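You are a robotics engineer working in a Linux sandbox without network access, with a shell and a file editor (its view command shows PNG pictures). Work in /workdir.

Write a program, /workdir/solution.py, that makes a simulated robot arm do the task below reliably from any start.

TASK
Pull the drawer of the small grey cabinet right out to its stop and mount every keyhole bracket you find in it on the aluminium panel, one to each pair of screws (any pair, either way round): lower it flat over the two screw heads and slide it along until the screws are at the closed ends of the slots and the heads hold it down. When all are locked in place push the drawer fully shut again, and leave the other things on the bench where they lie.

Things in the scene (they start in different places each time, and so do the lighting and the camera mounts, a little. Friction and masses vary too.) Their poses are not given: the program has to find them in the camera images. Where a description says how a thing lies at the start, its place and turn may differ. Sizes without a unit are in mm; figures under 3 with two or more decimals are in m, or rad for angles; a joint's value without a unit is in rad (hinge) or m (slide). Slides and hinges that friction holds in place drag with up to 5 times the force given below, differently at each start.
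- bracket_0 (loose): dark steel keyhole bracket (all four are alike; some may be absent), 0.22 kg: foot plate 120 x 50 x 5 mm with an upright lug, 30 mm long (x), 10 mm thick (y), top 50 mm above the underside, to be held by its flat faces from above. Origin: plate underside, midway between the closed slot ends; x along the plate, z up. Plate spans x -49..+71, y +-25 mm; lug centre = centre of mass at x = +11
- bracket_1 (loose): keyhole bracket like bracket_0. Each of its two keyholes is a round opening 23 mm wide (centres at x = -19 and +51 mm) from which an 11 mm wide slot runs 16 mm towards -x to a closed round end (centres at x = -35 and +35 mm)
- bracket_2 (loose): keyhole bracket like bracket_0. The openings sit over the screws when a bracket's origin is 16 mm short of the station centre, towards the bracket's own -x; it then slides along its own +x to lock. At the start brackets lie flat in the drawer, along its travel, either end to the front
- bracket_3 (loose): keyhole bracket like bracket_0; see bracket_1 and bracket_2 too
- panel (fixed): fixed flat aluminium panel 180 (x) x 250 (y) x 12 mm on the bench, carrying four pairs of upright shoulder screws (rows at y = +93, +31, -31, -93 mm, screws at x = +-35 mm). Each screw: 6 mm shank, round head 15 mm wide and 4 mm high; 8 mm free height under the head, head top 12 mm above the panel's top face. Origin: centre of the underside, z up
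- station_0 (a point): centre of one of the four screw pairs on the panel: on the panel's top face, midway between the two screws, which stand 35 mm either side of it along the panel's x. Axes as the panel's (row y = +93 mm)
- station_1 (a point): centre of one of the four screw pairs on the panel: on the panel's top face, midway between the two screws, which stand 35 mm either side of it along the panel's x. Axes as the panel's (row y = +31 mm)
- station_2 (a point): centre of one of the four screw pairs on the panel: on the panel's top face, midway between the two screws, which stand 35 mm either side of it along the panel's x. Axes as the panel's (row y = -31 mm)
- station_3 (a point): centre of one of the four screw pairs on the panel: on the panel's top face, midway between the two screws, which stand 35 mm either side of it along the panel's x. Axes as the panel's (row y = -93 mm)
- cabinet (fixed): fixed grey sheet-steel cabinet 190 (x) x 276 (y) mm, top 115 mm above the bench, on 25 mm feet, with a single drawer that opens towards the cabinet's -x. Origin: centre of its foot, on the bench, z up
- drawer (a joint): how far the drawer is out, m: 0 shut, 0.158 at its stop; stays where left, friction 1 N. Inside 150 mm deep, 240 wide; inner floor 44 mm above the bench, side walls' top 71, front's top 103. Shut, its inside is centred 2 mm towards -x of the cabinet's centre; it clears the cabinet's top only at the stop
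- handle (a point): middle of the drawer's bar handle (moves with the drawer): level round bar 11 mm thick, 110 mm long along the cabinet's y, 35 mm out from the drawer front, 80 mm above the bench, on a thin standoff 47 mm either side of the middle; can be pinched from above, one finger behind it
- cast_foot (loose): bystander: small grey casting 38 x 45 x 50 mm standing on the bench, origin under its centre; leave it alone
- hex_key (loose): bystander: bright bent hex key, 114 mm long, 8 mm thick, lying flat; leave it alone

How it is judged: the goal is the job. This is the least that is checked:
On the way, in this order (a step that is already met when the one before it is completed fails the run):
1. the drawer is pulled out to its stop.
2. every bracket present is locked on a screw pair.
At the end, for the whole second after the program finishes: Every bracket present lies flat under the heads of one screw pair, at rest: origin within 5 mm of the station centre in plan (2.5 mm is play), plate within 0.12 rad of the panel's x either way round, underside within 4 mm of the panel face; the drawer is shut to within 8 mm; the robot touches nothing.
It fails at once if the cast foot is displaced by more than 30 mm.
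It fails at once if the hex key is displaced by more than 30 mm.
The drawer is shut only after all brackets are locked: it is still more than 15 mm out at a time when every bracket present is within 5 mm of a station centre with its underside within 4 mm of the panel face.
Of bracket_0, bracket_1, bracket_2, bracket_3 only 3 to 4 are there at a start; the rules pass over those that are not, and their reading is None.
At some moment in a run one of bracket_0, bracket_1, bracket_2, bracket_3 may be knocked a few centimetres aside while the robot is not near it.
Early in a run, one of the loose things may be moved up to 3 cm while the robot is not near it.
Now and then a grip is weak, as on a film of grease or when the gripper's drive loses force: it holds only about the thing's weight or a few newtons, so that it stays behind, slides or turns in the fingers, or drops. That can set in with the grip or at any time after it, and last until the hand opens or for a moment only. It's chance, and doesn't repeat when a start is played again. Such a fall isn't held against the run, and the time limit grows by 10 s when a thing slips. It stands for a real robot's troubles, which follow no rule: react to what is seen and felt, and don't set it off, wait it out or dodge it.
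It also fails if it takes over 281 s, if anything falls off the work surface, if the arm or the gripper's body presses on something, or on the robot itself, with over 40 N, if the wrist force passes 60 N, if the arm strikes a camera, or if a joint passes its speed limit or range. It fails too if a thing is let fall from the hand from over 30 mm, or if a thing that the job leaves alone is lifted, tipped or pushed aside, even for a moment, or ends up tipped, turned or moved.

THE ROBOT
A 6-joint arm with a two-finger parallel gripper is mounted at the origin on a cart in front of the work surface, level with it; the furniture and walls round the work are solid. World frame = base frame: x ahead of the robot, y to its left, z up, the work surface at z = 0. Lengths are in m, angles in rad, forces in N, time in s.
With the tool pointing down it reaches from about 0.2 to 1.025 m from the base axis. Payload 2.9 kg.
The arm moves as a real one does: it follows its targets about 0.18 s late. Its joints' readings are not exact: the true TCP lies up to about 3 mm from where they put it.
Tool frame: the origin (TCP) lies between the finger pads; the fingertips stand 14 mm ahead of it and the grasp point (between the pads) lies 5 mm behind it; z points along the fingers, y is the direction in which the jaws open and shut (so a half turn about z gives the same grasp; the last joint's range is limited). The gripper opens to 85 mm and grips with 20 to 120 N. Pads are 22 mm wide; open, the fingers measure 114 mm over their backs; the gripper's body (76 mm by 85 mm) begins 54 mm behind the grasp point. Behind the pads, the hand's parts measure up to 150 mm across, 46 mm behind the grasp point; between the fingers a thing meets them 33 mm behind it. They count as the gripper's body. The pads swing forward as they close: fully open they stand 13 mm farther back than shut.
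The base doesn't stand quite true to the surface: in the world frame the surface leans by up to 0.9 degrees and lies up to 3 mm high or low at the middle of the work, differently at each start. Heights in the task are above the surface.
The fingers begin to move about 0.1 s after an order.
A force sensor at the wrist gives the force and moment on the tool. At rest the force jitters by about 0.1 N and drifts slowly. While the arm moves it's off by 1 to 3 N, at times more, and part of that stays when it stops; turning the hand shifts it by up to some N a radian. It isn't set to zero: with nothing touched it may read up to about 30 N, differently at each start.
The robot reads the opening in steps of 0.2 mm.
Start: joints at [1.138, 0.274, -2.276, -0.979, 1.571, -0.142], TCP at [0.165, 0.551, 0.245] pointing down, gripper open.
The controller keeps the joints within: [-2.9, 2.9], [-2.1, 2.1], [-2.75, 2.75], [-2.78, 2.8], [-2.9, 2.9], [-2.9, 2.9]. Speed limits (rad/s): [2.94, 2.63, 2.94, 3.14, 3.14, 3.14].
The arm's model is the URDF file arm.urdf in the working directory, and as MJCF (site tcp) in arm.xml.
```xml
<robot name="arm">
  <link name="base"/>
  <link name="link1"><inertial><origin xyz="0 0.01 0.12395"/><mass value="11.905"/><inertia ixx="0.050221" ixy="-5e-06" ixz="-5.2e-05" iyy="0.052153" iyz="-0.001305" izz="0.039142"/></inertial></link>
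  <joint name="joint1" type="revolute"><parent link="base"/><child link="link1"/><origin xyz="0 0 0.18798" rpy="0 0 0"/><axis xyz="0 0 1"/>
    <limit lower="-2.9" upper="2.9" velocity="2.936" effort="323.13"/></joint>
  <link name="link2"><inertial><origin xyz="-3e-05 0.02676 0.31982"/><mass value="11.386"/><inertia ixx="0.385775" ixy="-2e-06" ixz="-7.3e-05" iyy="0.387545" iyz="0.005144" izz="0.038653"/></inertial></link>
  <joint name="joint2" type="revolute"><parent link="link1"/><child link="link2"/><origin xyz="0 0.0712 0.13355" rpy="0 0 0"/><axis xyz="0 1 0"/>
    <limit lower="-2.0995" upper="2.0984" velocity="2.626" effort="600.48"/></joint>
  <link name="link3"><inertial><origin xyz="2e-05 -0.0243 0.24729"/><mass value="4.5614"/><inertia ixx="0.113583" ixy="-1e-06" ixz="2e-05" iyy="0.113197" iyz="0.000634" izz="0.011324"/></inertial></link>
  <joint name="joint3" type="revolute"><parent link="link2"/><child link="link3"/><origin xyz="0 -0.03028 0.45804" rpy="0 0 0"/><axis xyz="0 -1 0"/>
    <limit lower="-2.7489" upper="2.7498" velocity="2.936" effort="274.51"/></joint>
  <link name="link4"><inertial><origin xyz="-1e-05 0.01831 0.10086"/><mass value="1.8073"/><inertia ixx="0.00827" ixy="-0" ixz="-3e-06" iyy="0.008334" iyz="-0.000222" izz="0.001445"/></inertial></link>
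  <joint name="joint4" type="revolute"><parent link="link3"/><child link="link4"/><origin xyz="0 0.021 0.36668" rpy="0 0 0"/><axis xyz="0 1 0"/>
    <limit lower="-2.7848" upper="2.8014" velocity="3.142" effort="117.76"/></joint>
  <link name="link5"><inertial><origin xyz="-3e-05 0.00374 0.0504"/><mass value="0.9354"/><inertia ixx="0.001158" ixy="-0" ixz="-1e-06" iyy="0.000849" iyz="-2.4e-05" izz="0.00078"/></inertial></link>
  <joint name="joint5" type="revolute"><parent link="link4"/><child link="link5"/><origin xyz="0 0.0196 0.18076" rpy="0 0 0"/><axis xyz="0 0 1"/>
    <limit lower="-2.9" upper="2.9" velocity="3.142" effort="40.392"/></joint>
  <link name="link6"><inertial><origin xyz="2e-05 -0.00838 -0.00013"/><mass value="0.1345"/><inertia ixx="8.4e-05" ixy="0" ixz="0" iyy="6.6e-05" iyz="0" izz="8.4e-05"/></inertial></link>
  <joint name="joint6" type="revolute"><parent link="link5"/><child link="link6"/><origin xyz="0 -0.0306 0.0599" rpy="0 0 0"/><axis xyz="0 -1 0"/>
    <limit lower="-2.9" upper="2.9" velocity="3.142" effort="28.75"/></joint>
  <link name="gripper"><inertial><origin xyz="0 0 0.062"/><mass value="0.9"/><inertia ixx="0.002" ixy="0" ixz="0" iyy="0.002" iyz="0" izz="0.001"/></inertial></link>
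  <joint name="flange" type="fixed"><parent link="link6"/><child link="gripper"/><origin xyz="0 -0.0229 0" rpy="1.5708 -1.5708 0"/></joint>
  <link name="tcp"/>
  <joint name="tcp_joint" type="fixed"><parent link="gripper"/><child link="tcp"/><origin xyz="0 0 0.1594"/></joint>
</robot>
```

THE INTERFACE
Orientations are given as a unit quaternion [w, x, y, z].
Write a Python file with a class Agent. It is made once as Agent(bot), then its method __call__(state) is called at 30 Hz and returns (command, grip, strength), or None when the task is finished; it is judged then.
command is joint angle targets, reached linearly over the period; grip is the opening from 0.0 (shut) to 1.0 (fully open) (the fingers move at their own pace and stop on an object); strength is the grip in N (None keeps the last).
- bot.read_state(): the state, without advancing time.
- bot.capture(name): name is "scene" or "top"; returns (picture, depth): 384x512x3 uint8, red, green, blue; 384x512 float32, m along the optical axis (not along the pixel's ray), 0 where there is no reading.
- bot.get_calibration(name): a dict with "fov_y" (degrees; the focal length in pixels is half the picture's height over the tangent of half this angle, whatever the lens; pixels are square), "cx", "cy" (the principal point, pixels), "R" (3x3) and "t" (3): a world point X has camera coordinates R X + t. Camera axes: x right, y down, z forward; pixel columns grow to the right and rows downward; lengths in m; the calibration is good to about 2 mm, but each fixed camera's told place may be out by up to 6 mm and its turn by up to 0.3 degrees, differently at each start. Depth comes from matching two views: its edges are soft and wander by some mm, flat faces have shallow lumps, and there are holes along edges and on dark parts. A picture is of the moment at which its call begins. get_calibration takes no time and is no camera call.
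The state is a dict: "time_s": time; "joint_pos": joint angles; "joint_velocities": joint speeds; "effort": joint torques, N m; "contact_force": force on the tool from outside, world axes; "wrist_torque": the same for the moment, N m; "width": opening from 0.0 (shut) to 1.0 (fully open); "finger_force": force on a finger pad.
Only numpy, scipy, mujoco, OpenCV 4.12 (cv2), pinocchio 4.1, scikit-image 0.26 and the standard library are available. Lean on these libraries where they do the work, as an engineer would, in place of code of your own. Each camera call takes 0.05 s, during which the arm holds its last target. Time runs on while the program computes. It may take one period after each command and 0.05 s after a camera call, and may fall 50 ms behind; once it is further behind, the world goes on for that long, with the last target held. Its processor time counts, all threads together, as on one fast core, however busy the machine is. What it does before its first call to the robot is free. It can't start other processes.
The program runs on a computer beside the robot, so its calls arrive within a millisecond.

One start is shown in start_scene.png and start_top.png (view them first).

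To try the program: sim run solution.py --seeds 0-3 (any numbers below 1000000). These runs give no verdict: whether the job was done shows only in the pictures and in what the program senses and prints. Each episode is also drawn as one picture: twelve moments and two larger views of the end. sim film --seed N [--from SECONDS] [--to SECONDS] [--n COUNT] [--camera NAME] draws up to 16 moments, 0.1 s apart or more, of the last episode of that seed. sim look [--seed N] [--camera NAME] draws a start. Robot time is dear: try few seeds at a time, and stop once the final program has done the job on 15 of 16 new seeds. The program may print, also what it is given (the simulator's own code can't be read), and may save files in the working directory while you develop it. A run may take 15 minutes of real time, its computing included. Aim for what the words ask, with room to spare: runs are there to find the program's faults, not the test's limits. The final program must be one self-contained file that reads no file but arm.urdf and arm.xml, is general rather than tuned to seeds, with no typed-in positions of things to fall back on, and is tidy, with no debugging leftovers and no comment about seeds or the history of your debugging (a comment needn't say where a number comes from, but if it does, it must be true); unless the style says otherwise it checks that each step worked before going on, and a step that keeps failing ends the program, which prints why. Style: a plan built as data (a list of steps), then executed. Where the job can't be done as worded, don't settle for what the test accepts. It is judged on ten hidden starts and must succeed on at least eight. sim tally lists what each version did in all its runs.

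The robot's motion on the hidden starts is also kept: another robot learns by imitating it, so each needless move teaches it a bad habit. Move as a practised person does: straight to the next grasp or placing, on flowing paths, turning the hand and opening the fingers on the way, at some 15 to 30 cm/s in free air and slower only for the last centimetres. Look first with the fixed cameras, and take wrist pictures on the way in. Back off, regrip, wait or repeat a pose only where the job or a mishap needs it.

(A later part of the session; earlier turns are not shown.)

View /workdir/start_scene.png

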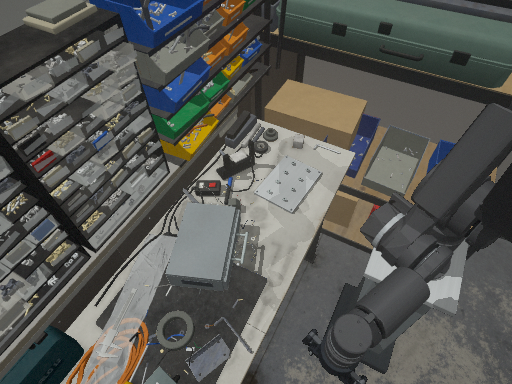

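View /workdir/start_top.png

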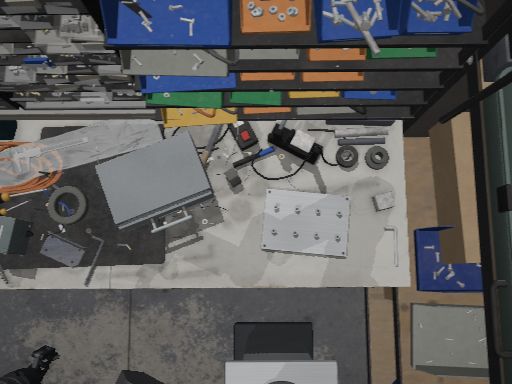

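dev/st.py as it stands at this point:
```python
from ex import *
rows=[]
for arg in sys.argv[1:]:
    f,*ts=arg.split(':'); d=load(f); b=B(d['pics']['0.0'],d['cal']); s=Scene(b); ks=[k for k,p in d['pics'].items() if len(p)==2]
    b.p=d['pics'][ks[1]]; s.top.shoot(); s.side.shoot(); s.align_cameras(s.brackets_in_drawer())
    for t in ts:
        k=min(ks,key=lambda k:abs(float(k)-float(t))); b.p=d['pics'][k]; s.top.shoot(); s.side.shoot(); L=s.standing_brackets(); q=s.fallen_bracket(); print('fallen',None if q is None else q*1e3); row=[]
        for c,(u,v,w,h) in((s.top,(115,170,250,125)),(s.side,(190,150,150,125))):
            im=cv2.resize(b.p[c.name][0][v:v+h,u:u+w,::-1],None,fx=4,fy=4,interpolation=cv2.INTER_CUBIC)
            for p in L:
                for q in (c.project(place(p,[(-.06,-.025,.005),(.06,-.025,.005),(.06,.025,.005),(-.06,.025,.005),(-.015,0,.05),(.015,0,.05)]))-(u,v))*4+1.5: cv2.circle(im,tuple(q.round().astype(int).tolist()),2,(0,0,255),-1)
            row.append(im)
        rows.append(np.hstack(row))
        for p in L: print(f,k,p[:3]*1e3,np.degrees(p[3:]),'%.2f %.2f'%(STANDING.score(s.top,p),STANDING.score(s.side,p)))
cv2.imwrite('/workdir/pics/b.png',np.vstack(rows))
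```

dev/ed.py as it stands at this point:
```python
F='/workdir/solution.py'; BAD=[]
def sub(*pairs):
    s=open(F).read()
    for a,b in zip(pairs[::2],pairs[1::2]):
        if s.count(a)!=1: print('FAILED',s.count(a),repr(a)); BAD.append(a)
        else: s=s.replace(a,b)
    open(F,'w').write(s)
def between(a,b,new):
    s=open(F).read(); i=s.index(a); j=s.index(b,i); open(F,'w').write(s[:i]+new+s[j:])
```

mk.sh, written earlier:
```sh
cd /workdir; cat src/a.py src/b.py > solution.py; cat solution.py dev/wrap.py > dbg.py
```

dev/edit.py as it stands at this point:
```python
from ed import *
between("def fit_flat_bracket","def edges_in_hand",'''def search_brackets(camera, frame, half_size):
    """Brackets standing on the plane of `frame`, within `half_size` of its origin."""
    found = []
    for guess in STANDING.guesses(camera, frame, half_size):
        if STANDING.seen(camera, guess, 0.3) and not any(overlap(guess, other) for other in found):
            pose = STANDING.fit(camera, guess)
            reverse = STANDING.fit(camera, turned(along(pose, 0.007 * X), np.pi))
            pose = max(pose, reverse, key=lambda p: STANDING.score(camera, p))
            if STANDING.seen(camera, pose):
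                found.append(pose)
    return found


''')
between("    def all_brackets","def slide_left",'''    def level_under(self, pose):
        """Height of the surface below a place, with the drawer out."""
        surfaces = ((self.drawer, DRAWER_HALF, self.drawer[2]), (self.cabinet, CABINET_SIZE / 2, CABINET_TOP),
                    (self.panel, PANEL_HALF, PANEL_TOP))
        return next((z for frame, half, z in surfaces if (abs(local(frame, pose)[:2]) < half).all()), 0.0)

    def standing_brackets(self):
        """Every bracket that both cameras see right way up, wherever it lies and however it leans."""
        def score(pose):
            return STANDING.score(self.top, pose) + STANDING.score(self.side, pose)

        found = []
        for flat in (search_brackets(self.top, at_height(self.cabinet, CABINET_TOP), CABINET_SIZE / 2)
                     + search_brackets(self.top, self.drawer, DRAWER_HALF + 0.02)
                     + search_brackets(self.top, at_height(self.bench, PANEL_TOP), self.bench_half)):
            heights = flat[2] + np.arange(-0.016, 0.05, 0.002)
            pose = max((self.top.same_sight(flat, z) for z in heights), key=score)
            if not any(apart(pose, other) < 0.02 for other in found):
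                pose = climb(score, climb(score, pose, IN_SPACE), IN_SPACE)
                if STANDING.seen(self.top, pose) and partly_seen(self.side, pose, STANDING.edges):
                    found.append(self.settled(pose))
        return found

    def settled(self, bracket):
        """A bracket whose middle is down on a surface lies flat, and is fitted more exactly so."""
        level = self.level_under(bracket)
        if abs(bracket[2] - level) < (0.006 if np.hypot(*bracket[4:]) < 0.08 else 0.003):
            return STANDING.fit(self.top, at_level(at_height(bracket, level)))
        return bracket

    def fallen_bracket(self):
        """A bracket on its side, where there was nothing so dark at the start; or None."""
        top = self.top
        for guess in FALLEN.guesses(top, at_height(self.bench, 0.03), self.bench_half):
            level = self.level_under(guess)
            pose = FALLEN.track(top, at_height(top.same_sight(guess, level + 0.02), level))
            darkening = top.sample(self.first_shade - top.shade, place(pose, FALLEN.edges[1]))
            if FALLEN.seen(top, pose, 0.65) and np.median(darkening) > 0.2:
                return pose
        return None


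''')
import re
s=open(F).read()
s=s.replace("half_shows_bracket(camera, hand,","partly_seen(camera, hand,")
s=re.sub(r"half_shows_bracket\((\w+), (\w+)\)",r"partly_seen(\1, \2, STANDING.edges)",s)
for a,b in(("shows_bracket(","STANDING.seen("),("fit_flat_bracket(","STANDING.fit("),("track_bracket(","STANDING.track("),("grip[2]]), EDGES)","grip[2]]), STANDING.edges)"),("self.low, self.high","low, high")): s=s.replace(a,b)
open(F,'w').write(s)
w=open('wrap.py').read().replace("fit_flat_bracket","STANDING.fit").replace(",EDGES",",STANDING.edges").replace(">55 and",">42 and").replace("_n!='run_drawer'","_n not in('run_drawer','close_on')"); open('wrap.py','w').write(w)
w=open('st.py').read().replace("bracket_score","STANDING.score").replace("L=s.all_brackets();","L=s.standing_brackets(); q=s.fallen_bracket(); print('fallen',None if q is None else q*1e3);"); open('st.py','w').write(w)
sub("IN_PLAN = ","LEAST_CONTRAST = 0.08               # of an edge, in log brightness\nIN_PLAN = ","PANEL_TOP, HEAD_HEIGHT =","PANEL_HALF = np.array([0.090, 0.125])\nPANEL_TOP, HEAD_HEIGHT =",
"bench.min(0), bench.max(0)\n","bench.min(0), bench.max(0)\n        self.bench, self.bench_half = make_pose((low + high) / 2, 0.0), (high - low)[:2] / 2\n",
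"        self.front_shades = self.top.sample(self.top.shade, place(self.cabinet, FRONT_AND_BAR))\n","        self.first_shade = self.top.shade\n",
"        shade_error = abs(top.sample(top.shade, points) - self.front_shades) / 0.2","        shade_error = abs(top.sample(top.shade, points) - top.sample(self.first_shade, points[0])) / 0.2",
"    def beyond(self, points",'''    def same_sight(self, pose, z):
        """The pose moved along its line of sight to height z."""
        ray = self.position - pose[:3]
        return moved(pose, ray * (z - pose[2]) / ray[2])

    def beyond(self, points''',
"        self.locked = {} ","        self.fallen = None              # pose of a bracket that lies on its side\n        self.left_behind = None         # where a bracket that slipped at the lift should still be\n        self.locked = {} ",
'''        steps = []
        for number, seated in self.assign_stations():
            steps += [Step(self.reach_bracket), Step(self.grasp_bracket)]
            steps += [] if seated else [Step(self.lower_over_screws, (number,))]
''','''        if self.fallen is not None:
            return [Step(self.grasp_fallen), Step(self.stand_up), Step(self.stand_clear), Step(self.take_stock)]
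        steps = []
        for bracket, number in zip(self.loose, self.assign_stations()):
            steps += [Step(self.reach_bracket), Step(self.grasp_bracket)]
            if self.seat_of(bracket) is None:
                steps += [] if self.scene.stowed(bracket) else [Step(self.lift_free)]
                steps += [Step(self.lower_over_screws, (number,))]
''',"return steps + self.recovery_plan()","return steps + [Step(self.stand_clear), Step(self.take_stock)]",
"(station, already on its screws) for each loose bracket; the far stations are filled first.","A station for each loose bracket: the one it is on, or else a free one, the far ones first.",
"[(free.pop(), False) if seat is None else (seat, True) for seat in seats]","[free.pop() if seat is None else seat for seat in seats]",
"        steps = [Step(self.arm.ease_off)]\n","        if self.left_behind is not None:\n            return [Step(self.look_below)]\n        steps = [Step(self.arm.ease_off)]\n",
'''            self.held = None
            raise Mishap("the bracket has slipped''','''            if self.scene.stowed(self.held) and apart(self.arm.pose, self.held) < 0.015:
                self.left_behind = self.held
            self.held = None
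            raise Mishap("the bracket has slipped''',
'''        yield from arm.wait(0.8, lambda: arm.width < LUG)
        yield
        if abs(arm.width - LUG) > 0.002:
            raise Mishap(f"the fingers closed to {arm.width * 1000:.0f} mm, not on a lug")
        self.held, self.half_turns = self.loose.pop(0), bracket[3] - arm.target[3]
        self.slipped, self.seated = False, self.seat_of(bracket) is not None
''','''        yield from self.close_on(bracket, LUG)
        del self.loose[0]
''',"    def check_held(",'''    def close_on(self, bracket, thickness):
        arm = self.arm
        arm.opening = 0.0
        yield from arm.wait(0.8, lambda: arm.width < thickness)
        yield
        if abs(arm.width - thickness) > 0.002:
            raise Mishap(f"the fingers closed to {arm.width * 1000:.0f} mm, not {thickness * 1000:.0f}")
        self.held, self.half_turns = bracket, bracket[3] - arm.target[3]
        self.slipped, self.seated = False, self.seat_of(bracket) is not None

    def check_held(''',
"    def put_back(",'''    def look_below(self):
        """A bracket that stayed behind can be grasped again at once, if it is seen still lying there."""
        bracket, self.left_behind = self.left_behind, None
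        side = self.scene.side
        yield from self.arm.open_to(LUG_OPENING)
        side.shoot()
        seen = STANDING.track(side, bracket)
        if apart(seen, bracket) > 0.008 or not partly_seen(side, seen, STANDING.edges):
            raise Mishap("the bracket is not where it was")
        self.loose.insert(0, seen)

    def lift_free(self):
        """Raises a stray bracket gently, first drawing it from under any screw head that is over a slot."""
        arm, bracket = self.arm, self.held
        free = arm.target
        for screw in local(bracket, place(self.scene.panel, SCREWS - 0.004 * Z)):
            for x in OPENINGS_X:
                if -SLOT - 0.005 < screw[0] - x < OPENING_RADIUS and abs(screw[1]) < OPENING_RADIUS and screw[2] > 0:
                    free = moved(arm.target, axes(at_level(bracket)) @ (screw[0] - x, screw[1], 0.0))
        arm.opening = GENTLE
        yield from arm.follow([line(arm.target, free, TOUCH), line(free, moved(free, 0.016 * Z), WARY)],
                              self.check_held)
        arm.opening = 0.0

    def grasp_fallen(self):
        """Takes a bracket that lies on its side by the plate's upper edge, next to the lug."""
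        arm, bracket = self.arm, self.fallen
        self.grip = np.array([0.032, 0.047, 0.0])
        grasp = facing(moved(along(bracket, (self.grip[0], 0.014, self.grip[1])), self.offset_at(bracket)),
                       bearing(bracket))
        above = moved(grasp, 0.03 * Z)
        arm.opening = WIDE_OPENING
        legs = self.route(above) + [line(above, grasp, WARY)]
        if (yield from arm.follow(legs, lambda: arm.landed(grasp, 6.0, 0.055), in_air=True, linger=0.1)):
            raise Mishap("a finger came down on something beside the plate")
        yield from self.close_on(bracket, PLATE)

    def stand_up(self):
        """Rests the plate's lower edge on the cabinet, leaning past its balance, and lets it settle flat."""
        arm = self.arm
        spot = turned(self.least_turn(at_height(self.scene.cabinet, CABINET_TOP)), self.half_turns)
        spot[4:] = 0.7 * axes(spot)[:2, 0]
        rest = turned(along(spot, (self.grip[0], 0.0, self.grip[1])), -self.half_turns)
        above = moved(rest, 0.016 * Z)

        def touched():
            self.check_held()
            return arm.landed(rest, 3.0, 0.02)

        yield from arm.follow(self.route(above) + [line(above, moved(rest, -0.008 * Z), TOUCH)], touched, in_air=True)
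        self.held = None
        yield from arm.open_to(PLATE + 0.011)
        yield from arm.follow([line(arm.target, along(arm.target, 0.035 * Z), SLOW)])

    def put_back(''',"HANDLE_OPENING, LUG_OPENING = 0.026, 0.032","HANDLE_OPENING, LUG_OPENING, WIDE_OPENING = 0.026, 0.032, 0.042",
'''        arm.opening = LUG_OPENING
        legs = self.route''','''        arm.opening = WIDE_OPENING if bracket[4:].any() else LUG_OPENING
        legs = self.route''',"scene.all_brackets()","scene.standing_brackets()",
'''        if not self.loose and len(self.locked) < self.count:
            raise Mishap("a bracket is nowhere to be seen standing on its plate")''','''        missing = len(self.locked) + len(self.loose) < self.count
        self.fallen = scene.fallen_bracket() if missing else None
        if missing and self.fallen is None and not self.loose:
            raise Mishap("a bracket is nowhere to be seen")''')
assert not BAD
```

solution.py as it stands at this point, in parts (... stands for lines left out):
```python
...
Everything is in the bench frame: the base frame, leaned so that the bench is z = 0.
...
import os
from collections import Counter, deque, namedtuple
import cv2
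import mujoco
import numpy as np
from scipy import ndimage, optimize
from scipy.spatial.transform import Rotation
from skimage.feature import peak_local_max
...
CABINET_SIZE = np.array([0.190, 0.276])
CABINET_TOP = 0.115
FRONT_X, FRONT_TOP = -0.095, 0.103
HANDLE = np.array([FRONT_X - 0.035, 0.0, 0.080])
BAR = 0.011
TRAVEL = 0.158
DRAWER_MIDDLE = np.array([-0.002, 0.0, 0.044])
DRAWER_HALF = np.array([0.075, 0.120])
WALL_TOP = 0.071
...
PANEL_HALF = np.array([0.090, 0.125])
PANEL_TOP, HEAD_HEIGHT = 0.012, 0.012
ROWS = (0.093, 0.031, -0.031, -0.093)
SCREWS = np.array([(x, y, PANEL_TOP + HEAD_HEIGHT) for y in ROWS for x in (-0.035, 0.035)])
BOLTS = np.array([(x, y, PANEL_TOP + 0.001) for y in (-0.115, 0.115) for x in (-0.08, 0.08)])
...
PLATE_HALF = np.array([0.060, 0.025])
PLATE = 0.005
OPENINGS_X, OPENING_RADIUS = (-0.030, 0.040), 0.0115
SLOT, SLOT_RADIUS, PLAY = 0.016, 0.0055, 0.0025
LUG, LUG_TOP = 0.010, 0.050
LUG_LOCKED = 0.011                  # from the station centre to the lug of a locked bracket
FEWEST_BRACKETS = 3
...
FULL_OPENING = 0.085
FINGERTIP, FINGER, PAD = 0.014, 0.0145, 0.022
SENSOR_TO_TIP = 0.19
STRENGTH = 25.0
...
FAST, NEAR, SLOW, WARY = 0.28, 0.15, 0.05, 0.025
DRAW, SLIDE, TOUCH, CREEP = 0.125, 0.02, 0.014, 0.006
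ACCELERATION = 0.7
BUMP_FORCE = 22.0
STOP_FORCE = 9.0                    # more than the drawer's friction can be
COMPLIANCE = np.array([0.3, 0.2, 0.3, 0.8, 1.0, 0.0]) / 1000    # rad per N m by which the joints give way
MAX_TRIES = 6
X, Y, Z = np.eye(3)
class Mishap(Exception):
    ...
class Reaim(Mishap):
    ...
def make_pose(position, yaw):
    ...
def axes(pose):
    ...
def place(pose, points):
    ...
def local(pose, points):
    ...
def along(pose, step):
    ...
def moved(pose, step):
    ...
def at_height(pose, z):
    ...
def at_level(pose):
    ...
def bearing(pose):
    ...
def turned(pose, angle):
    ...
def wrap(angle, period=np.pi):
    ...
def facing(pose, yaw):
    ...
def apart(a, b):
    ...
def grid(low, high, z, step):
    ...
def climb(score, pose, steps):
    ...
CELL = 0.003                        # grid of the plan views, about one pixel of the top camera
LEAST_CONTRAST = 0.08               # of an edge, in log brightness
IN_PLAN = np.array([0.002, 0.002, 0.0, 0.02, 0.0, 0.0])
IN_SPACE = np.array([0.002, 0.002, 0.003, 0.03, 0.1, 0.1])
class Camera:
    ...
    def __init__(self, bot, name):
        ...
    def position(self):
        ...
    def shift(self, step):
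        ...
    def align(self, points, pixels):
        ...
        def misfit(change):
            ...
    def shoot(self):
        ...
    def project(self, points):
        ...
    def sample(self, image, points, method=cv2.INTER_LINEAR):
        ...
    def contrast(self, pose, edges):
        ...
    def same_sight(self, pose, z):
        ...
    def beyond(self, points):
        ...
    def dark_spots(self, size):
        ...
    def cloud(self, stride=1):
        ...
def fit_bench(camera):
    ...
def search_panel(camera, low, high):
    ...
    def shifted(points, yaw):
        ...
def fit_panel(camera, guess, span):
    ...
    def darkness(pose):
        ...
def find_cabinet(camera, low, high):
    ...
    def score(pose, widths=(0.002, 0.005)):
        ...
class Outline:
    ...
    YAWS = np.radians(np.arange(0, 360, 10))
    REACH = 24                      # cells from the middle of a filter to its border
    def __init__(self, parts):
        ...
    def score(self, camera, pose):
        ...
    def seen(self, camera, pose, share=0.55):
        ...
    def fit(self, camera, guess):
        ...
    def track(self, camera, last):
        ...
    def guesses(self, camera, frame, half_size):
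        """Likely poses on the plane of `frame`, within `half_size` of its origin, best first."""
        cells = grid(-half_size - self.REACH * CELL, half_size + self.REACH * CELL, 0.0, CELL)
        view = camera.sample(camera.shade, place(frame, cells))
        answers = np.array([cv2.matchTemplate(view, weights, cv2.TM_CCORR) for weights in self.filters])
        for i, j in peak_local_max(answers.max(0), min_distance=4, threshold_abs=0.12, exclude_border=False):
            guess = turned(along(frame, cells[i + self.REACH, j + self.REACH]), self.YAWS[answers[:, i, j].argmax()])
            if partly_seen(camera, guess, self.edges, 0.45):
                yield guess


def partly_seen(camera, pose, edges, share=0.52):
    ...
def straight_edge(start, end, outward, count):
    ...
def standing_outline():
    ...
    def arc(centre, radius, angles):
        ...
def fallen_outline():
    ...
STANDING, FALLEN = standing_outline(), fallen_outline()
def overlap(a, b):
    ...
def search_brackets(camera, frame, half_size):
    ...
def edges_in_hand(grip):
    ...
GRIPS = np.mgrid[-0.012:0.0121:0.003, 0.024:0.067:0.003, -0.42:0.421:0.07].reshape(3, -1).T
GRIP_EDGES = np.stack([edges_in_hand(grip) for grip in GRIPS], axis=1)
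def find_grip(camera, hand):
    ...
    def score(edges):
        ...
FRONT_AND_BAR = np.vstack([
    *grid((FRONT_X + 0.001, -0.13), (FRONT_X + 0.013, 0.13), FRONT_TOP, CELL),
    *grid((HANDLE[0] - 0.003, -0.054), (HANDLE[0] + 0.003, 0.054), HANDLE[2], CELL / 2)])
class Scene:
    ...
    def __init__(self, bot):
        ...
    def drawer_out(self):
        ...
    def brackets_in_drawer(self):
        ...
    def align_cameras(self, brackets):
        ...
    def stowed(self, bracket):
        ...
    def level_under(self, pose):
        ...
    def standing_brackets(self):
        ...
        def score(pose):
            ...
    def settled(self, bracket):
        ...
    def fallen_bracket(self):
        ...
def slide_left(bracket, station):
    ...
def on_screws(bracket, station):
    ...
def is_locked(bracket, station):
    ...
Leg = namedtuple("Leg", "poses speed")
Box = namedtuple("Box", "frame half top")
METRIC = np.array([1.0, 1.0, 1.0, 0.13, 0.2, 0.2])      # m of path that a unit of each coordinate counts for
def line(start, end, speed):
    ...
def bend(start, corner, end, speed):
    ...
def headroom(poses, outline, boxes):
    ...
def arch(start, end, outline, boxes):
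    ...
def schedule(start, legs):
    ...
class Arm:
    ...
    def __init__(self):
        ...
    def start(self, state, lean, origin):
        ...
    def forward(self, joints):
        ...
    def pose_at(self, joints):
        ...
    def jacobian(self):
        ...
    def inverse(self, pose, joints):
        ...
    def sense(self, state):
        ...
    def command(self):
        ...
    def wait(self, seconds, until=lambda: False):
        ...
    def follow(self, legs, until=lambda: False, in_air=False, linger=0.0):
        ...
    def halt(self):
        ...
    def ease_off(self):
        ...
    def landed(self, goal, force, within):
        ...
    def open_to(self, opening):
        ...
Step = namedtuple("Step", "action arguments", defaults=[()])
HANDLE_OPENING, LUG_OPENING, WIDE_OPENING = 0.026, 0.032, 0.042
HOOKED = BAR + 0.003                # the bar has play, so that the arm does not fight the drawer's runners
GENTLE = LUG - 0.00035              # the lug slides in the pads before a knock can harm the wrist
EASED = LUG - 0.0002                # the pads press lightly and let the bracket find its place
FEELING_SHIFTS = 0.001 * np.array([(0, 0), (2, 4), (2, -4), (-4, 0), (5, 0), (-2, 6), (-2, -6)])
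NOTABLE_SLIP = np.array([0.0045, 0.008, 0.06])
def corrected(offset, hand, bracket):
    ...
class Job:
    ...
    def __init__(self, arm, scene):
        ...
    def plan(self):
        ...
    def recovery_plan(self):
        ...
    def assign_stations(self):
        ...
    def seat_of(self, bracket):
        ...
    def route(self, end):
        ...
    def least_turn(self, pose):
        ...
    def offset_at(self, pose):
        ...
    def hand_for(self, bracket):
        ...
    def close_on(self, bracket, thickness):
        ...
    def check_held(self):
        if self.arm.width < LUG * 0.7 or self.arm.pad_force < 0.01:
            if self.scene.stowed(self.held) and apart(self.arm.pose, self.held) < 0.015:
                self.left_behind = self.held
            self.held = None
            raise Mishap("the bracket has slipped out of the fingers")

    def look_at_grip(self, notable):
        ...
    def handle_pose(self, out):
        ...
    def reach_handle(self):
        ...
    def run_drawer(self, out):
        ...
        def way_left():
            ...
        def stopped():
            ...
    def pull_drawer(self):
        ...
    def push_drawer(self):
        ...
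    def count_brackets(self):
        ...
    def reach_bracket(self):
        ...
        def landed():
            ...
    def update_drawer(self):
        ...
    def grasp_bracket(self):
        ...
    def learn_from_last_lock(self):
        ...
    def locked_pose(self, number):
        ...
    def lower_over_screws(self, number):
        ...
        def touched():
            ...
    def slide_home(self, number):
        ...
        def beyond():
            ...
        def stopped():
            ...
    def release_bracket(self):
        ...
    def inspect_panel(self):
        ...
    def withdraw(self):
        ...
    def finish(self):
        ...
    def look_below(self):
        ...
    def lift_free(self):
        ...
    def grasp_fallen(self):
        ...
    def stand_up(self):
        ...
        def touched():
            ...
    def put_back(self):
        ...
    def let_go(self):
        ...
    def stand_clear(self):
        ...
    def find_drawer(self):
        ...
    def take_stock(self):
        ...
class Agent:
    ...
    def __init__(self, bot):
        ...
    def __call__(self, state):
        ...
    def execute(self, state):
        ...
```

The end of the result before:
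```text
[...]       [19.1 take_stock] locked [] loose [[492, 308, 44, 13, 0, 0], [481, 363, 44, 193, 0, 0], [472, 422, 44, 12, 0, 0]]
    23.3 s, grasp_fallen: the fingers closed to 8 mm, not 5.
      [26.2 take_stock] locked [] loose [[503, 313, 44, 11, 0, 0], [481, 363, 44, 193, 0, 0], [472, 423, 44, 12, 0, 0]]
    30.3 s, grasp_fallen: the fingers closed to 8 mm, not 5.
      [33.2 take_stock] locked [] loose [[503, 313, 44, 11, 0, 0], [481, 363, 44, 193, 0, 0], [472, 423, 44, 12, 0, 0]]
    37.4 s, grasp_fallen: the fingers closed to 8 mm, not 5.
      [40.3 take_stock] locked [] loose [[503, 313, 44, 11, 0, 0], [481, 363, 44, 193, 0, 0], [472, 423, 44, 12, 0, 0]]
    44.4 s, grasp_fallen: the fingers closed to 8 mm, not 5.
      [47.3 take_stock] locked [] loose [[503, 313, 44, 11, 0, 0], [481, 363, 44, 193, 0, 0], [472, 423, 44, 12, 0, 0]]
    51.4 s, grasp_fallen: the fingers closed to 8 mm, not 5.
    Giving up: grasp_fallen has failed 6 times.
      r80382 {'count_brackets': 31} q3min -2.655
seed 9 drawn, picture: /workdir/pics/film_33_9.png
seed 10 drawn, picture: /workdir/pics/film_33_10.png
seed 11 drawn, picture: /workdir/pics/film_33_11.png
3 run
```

```bash
cd /workdir/dev; cp ../data/r23977.pkl ../data/d23977.pkl; cp ../data/r80382.pkl ../data/d80382.pkl; python3 st.py d23977:57.5:64.6 d80382:12
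```

View /workdir/pics/b.png

```text
fallen [ 569.7   66.7   12.  1180.8    0.     0. ]
d23977 57.5 [594.5 -67.6  12. ] [17.  0.  0.] 0.53 0.33
d23977 57.5 [ 588.3 -130.    12. ] [197.1   0.    0. ] 0.51 0.27
d23977 57.5 [553.2 -16.3  12. ] [197.3   0.    0. ] 0.46 0.33
fallen None
d23977 64.6 [594.4 -67.5  12. ] [17.  0.  0.] 0.53 0.33
d23977 64.6 [ 588.3 -130.    12. ] [197.1   0.    0. ] 0.51 0.28
d23977 64.6 [553.1 -16.5  12. ] [197.3   0.    0. ] 0.47 0.34
fallen [ 471.7  -13.7   12.  5686.4    0.     0. ]
d80382 12.1 [471.5 422.4  44. ] [12.1  0.   0. ] 0.52 0.49
d80382 12.1 [480.7 363.2  44. ] [193.3   0.    0. ] 0.52 0.44
d80382 12.1 [492. 308.  44.] [12.6  0.   0. ] 0.50 0.40
```

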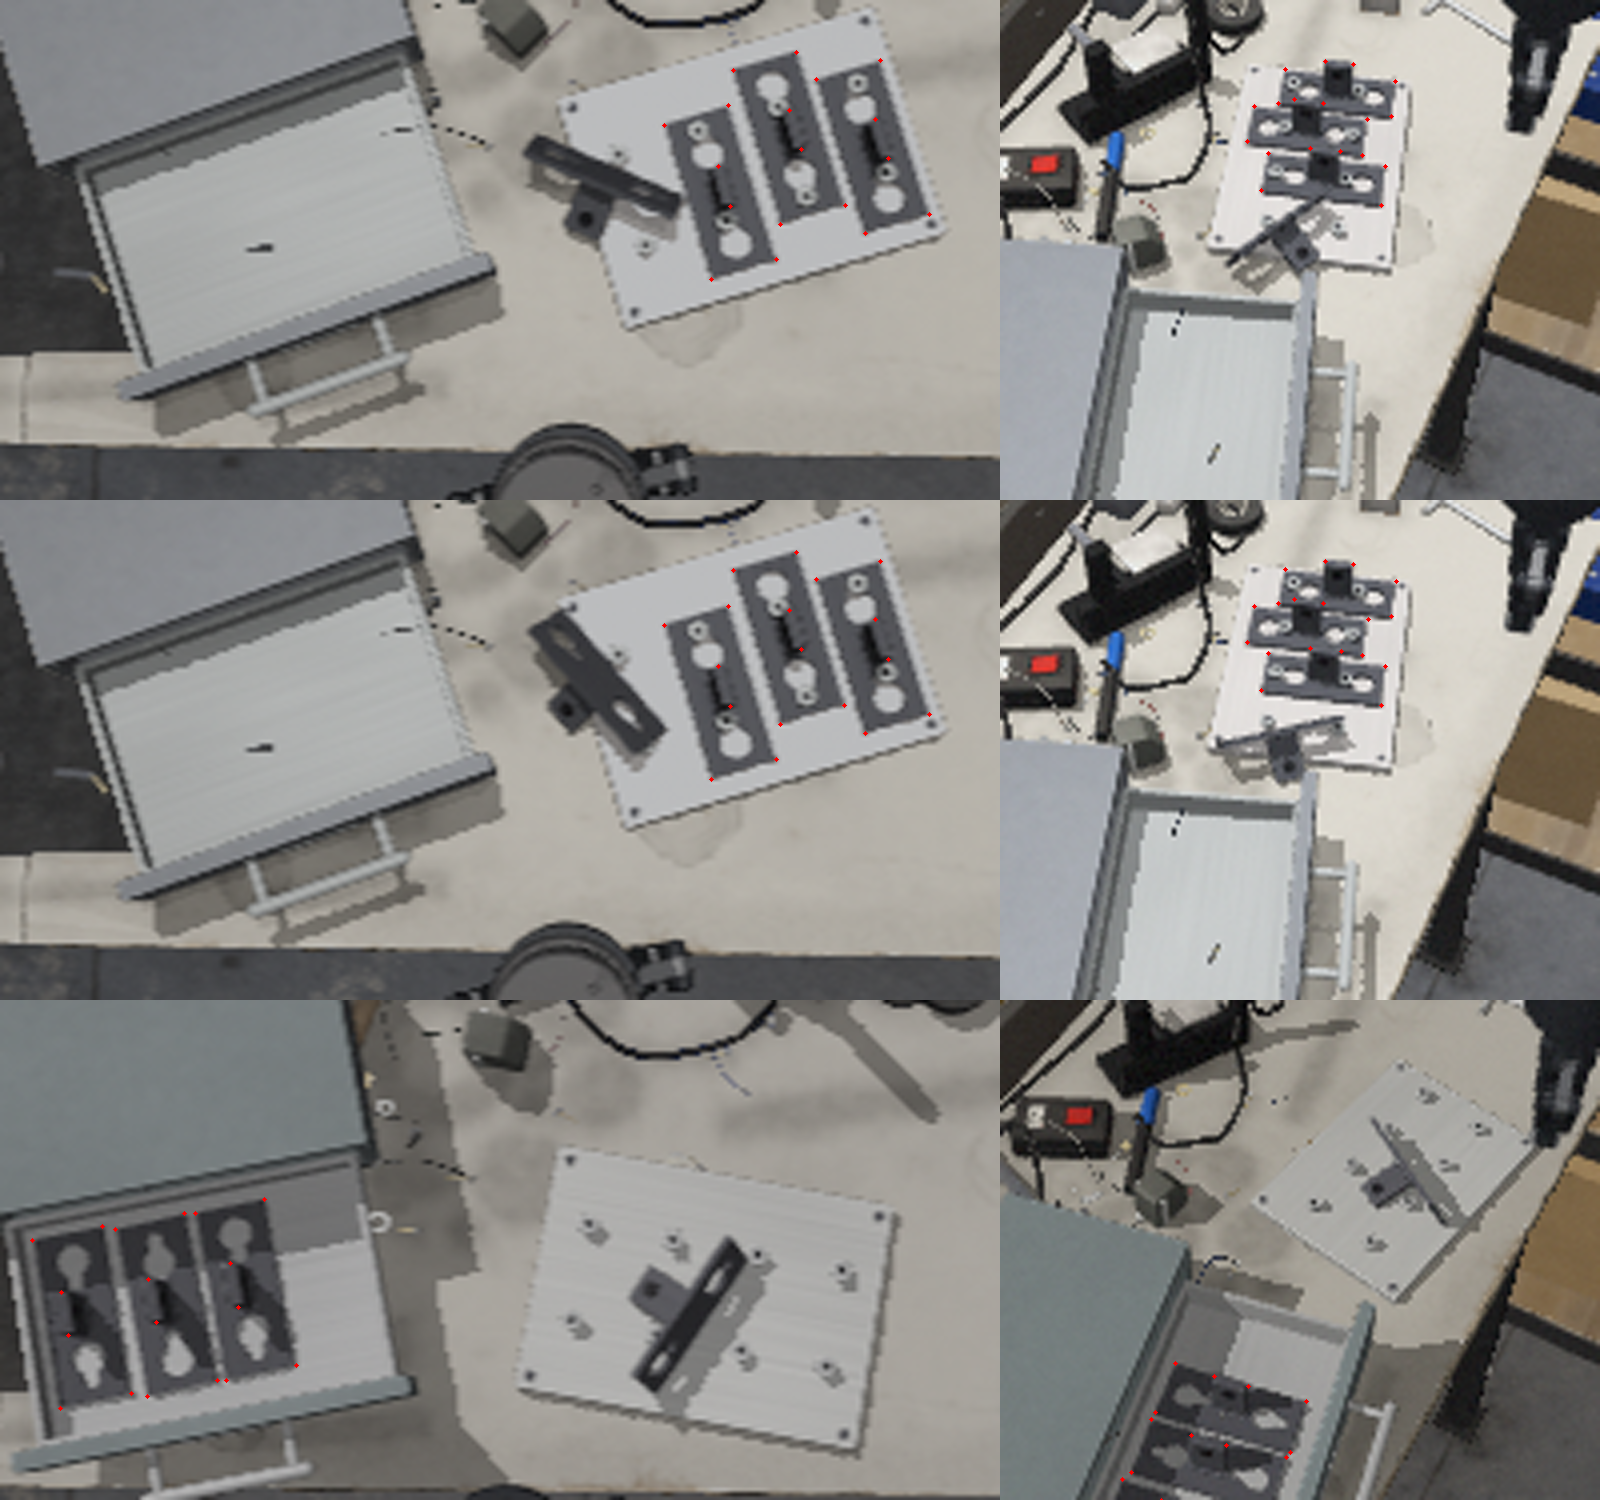

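```bash
cd /workdir/dev; cat > edit.py <<'E'
from ed import *
sub('''            pose = FALLEN.track(top, at_height(top.same_sight(guess, level + 0.02), level))
''','''            guess = at_height(top.same_sight(guess, level + 0.02), level)
            if np.median(top.sample(darkening, place(guess, FALLEN.edges[1]))) < 0.15:
                continue
            pose = max((FALLEN.track(top, rolled(guess, angle)) for angle in (-0.35, -0.18, 0.0, 0.18)),
                       key=lambda p: FALLEN.score(top, p))
''','''            darkening = top.sample(self.first_shade - top.shade, place(pose, FALLEN.edges[1]))
            if FALLEN.seen(top, pose, 0.65) and np.median(darkening) > 0.2:''','''            if FALLEN.seen(top, pose, 0.6):''',
'''        top = self.top
        for guess in FALLEN''','''        top, darkening = self.top, self.first_shade - self.top.shade
        for guess in FALLEN''',"def wrap(",'''def rolled(pose, angle):
    """The pose leaned further about its own heading."""
    return np.r_[pose[:4], pose[4:] + angle * np.array([np.cos(pose[3]), np.sin(pose[3])])]


def wrap(''','''        grasp = facing(moved(along(bracket, (self.grip[0], 0.014, self.grip[1])), self.offset_at(bracket)),
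                       bearing(bracket))
        above = moved(grasp, 0.03 * Z)
        arm.opening = WIDE_OPENING''','''        edge = rolled(along(bracket, (self.grip[0], 0.016, 0.045)), -0.3)
        grasp = facing(moved(edge, self.offset_at(bracket)), bearing(bracket))
        above = along(grasp, 0.03 * Z)
        arm.opening = LUG_OPENING''','''        spot[4:] = 0.7 * axes(spot)[:2, 0]
        rest = turned(along(spot,''','''        rest = turned(along(rolled(spot, 0.75),''',
"def close_on(self, bracket, thickness):","def close_on(self, bracket, thickness, leeway):","arm.width < thickness)","arm.width < thickness + leeway and arm.pad_force > STRENGTH / 2)","thickness) > 0.002:","thickness) > leeway:",
"close_on(bracket, LUG)","close_on(bracket, LUG, 0.003)","close_on(bracket, PLATE)","close_on(bracket, PLATE + 0.002, 0.005)",
'''mm, not {thickness * 1000:.0f}")''','''mm, not on the bracket")''',"self.arm.width < LUG * 0.7 or","self.arm.width < PLATE / 2 or",
"arm.wait(0.8, lambda: arm.width < thickness","arm.wait(0.5, lambda: arm.width < thickness","self.edges, 0.45)","self.edges, 0.4)")
assert not BAD
E
python3 edit.py && python3 st.py d23977:13:28:45:57.5:64.6 d80382:12 d78645:12.7:33.5:45 | grep fallen && cd .. && sh dev/mk.sh && (cat dbg.py; echo 'SALT=0;DUR=.3'; cat dev/drop.py) > dbg_drop.py && sim run dbg_drop.py --seeds 10-12 | grep -v 'grasp_bracket\]\|drawer\]\|screws\]\|home\]\| grip '
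```

```text
fallen None
fallen None
fallen None
fallen [ 569.7   66.7   12.  1180.8    0.     0. ]
fallen [ 566.3   64.3   12.   729.2 -137.9 -115.7]
fallen [ 471.7  -13.7   12.  5686.4    0.     0. ]
fallen None
fallen [ 504.9   17.     0.4  237.7 -177.3  -31.3]
fallen [ 504.9   17.     0.4  238.6 -177.3  -31.3]
seed 10: stopped at 33.73 s: the arm or the gripper's body pressed on something with over 40 N (arm wrist2 on bins_row_4_c0) (33.73 s, 0.41 s of it while the program computed)
  peaks (forces smoothed over 0.04 s; joint_speed as a share of its limit): {'wrist_N': 26.8, 'joint_speed': 0.49}
  printed:
      [6.4 count_brackets] locked [] loose [[544, 235, 44, 195, 0, 0], [530, 292, 44, 15, 0, 0], [507, 406, 44, 12, 0, 0]]
      INJECT 10.49 [542.2  42.6 168.6]
    10.7 s, lower_over_screws: the bracket has slipped out of the fingers.
      [12.6 take_stock] locked [] loose [[574, -27, 12, 193, 0, 0], [530, 292, 44, 15, 0, 0], [507, 406, 44, 12, 0, 0]]
      INJECT 26.43 [527.   67.1 154.7]
    26.6 s, lower_over_screws: the bracket has slipped out of the fingers.
      [28.5 take_stock] locked [2] loose [[507, 406, 44, 12, 0, 0]]
seed 11: stopped at 17.92 s: the arm or the gripper's body pressed on something with over 40 N (arm wrist2 on bins_row_4_c0) (17.92 s, 0.36 s of it while the program computed)
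  peaks (forces smoothed over 0.04 s; joint_speed as a share of its limit): {'wrist_N': 31.06, 'joint_speed': 0.46}
  printed:
      [5.6 count_brackets] locked [] loose [[508, 250, 44, 192, 0, 0], [492, 308, 44, 13, 0, 0], [481, 363, 44, 193, 0, 0], [471, 423, 44, 12, 0, 0]]
      INJECT 9.97 [505.1  82.3 168.8]
    10.1 s, lower_over_screws: the bracket has slipped out of the fingers.
      [12.1 take_stock] locked [] loose [[492, 308, 44, 13, 0, 0], [481, 363, 44, 193, 0, 0], [471, 422, 44, 12, 0, 0]]
seed 12: stopped at 48.91 s: the arm or the gripper's body pressed on something with over 40 N (arm wrist2 on bins_row_4_c0) (48.91 s, 1.07 s of it while the program computed)
  peaks (forces smoothed over 0.04 s; joint_speed as a share of its limit): {'wrist_N': 23.61, 'joint_speed': 0.46}
  printed:
      [6.2 count_brackets] locked [] loose [[524, 280, 44, 195, 0, 0], [509, 336, 44, 12, 0, 0], [492, 388, 44, 193, 0, 0], [487, 449, 44, 13, 0, 0]]
      INJECT 10.75 [546.1  -5.9 153.6]
    10.9 s, lower_over_screws: the bracket has slipped out of the fingers.
      [13.1 take_stock] locked [] loose [[509, 335, 44, 12, 0, 0], [492, 388, 44, 193, 0, 0], [487, 449, 44, 13, 0, 0]]
      [24.7 take_stock] locked [] loose [[651, 417, 115, 194, 0, 0], [510, 336, 44, 13, 0, 0], [507, 387, 44, 193, 0, 0], [488, 449, 44, 13, 0, 0]]
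    32.0 s, lower_over_screws: the bracket has shifted in the fingers.
      INJECT 41.33 [539.3  78.7 149.6]
    41.5 s, lower_over_screws: the bracket has slipped out of the fingers.
      [43.5 take_stock] locked [3] loose [[507, 387, 44, 193, 0, 0], [488, 450, 44, 13, 0, 0]]
seed 10 drawn, picture: /workdir/pics/film_36_10.png
seed 11 drawn, picture: /workdir/pics/film_36_11.png
seed 12 drawn, picture: /workdir/pics/film_36_12.png
3 run
```

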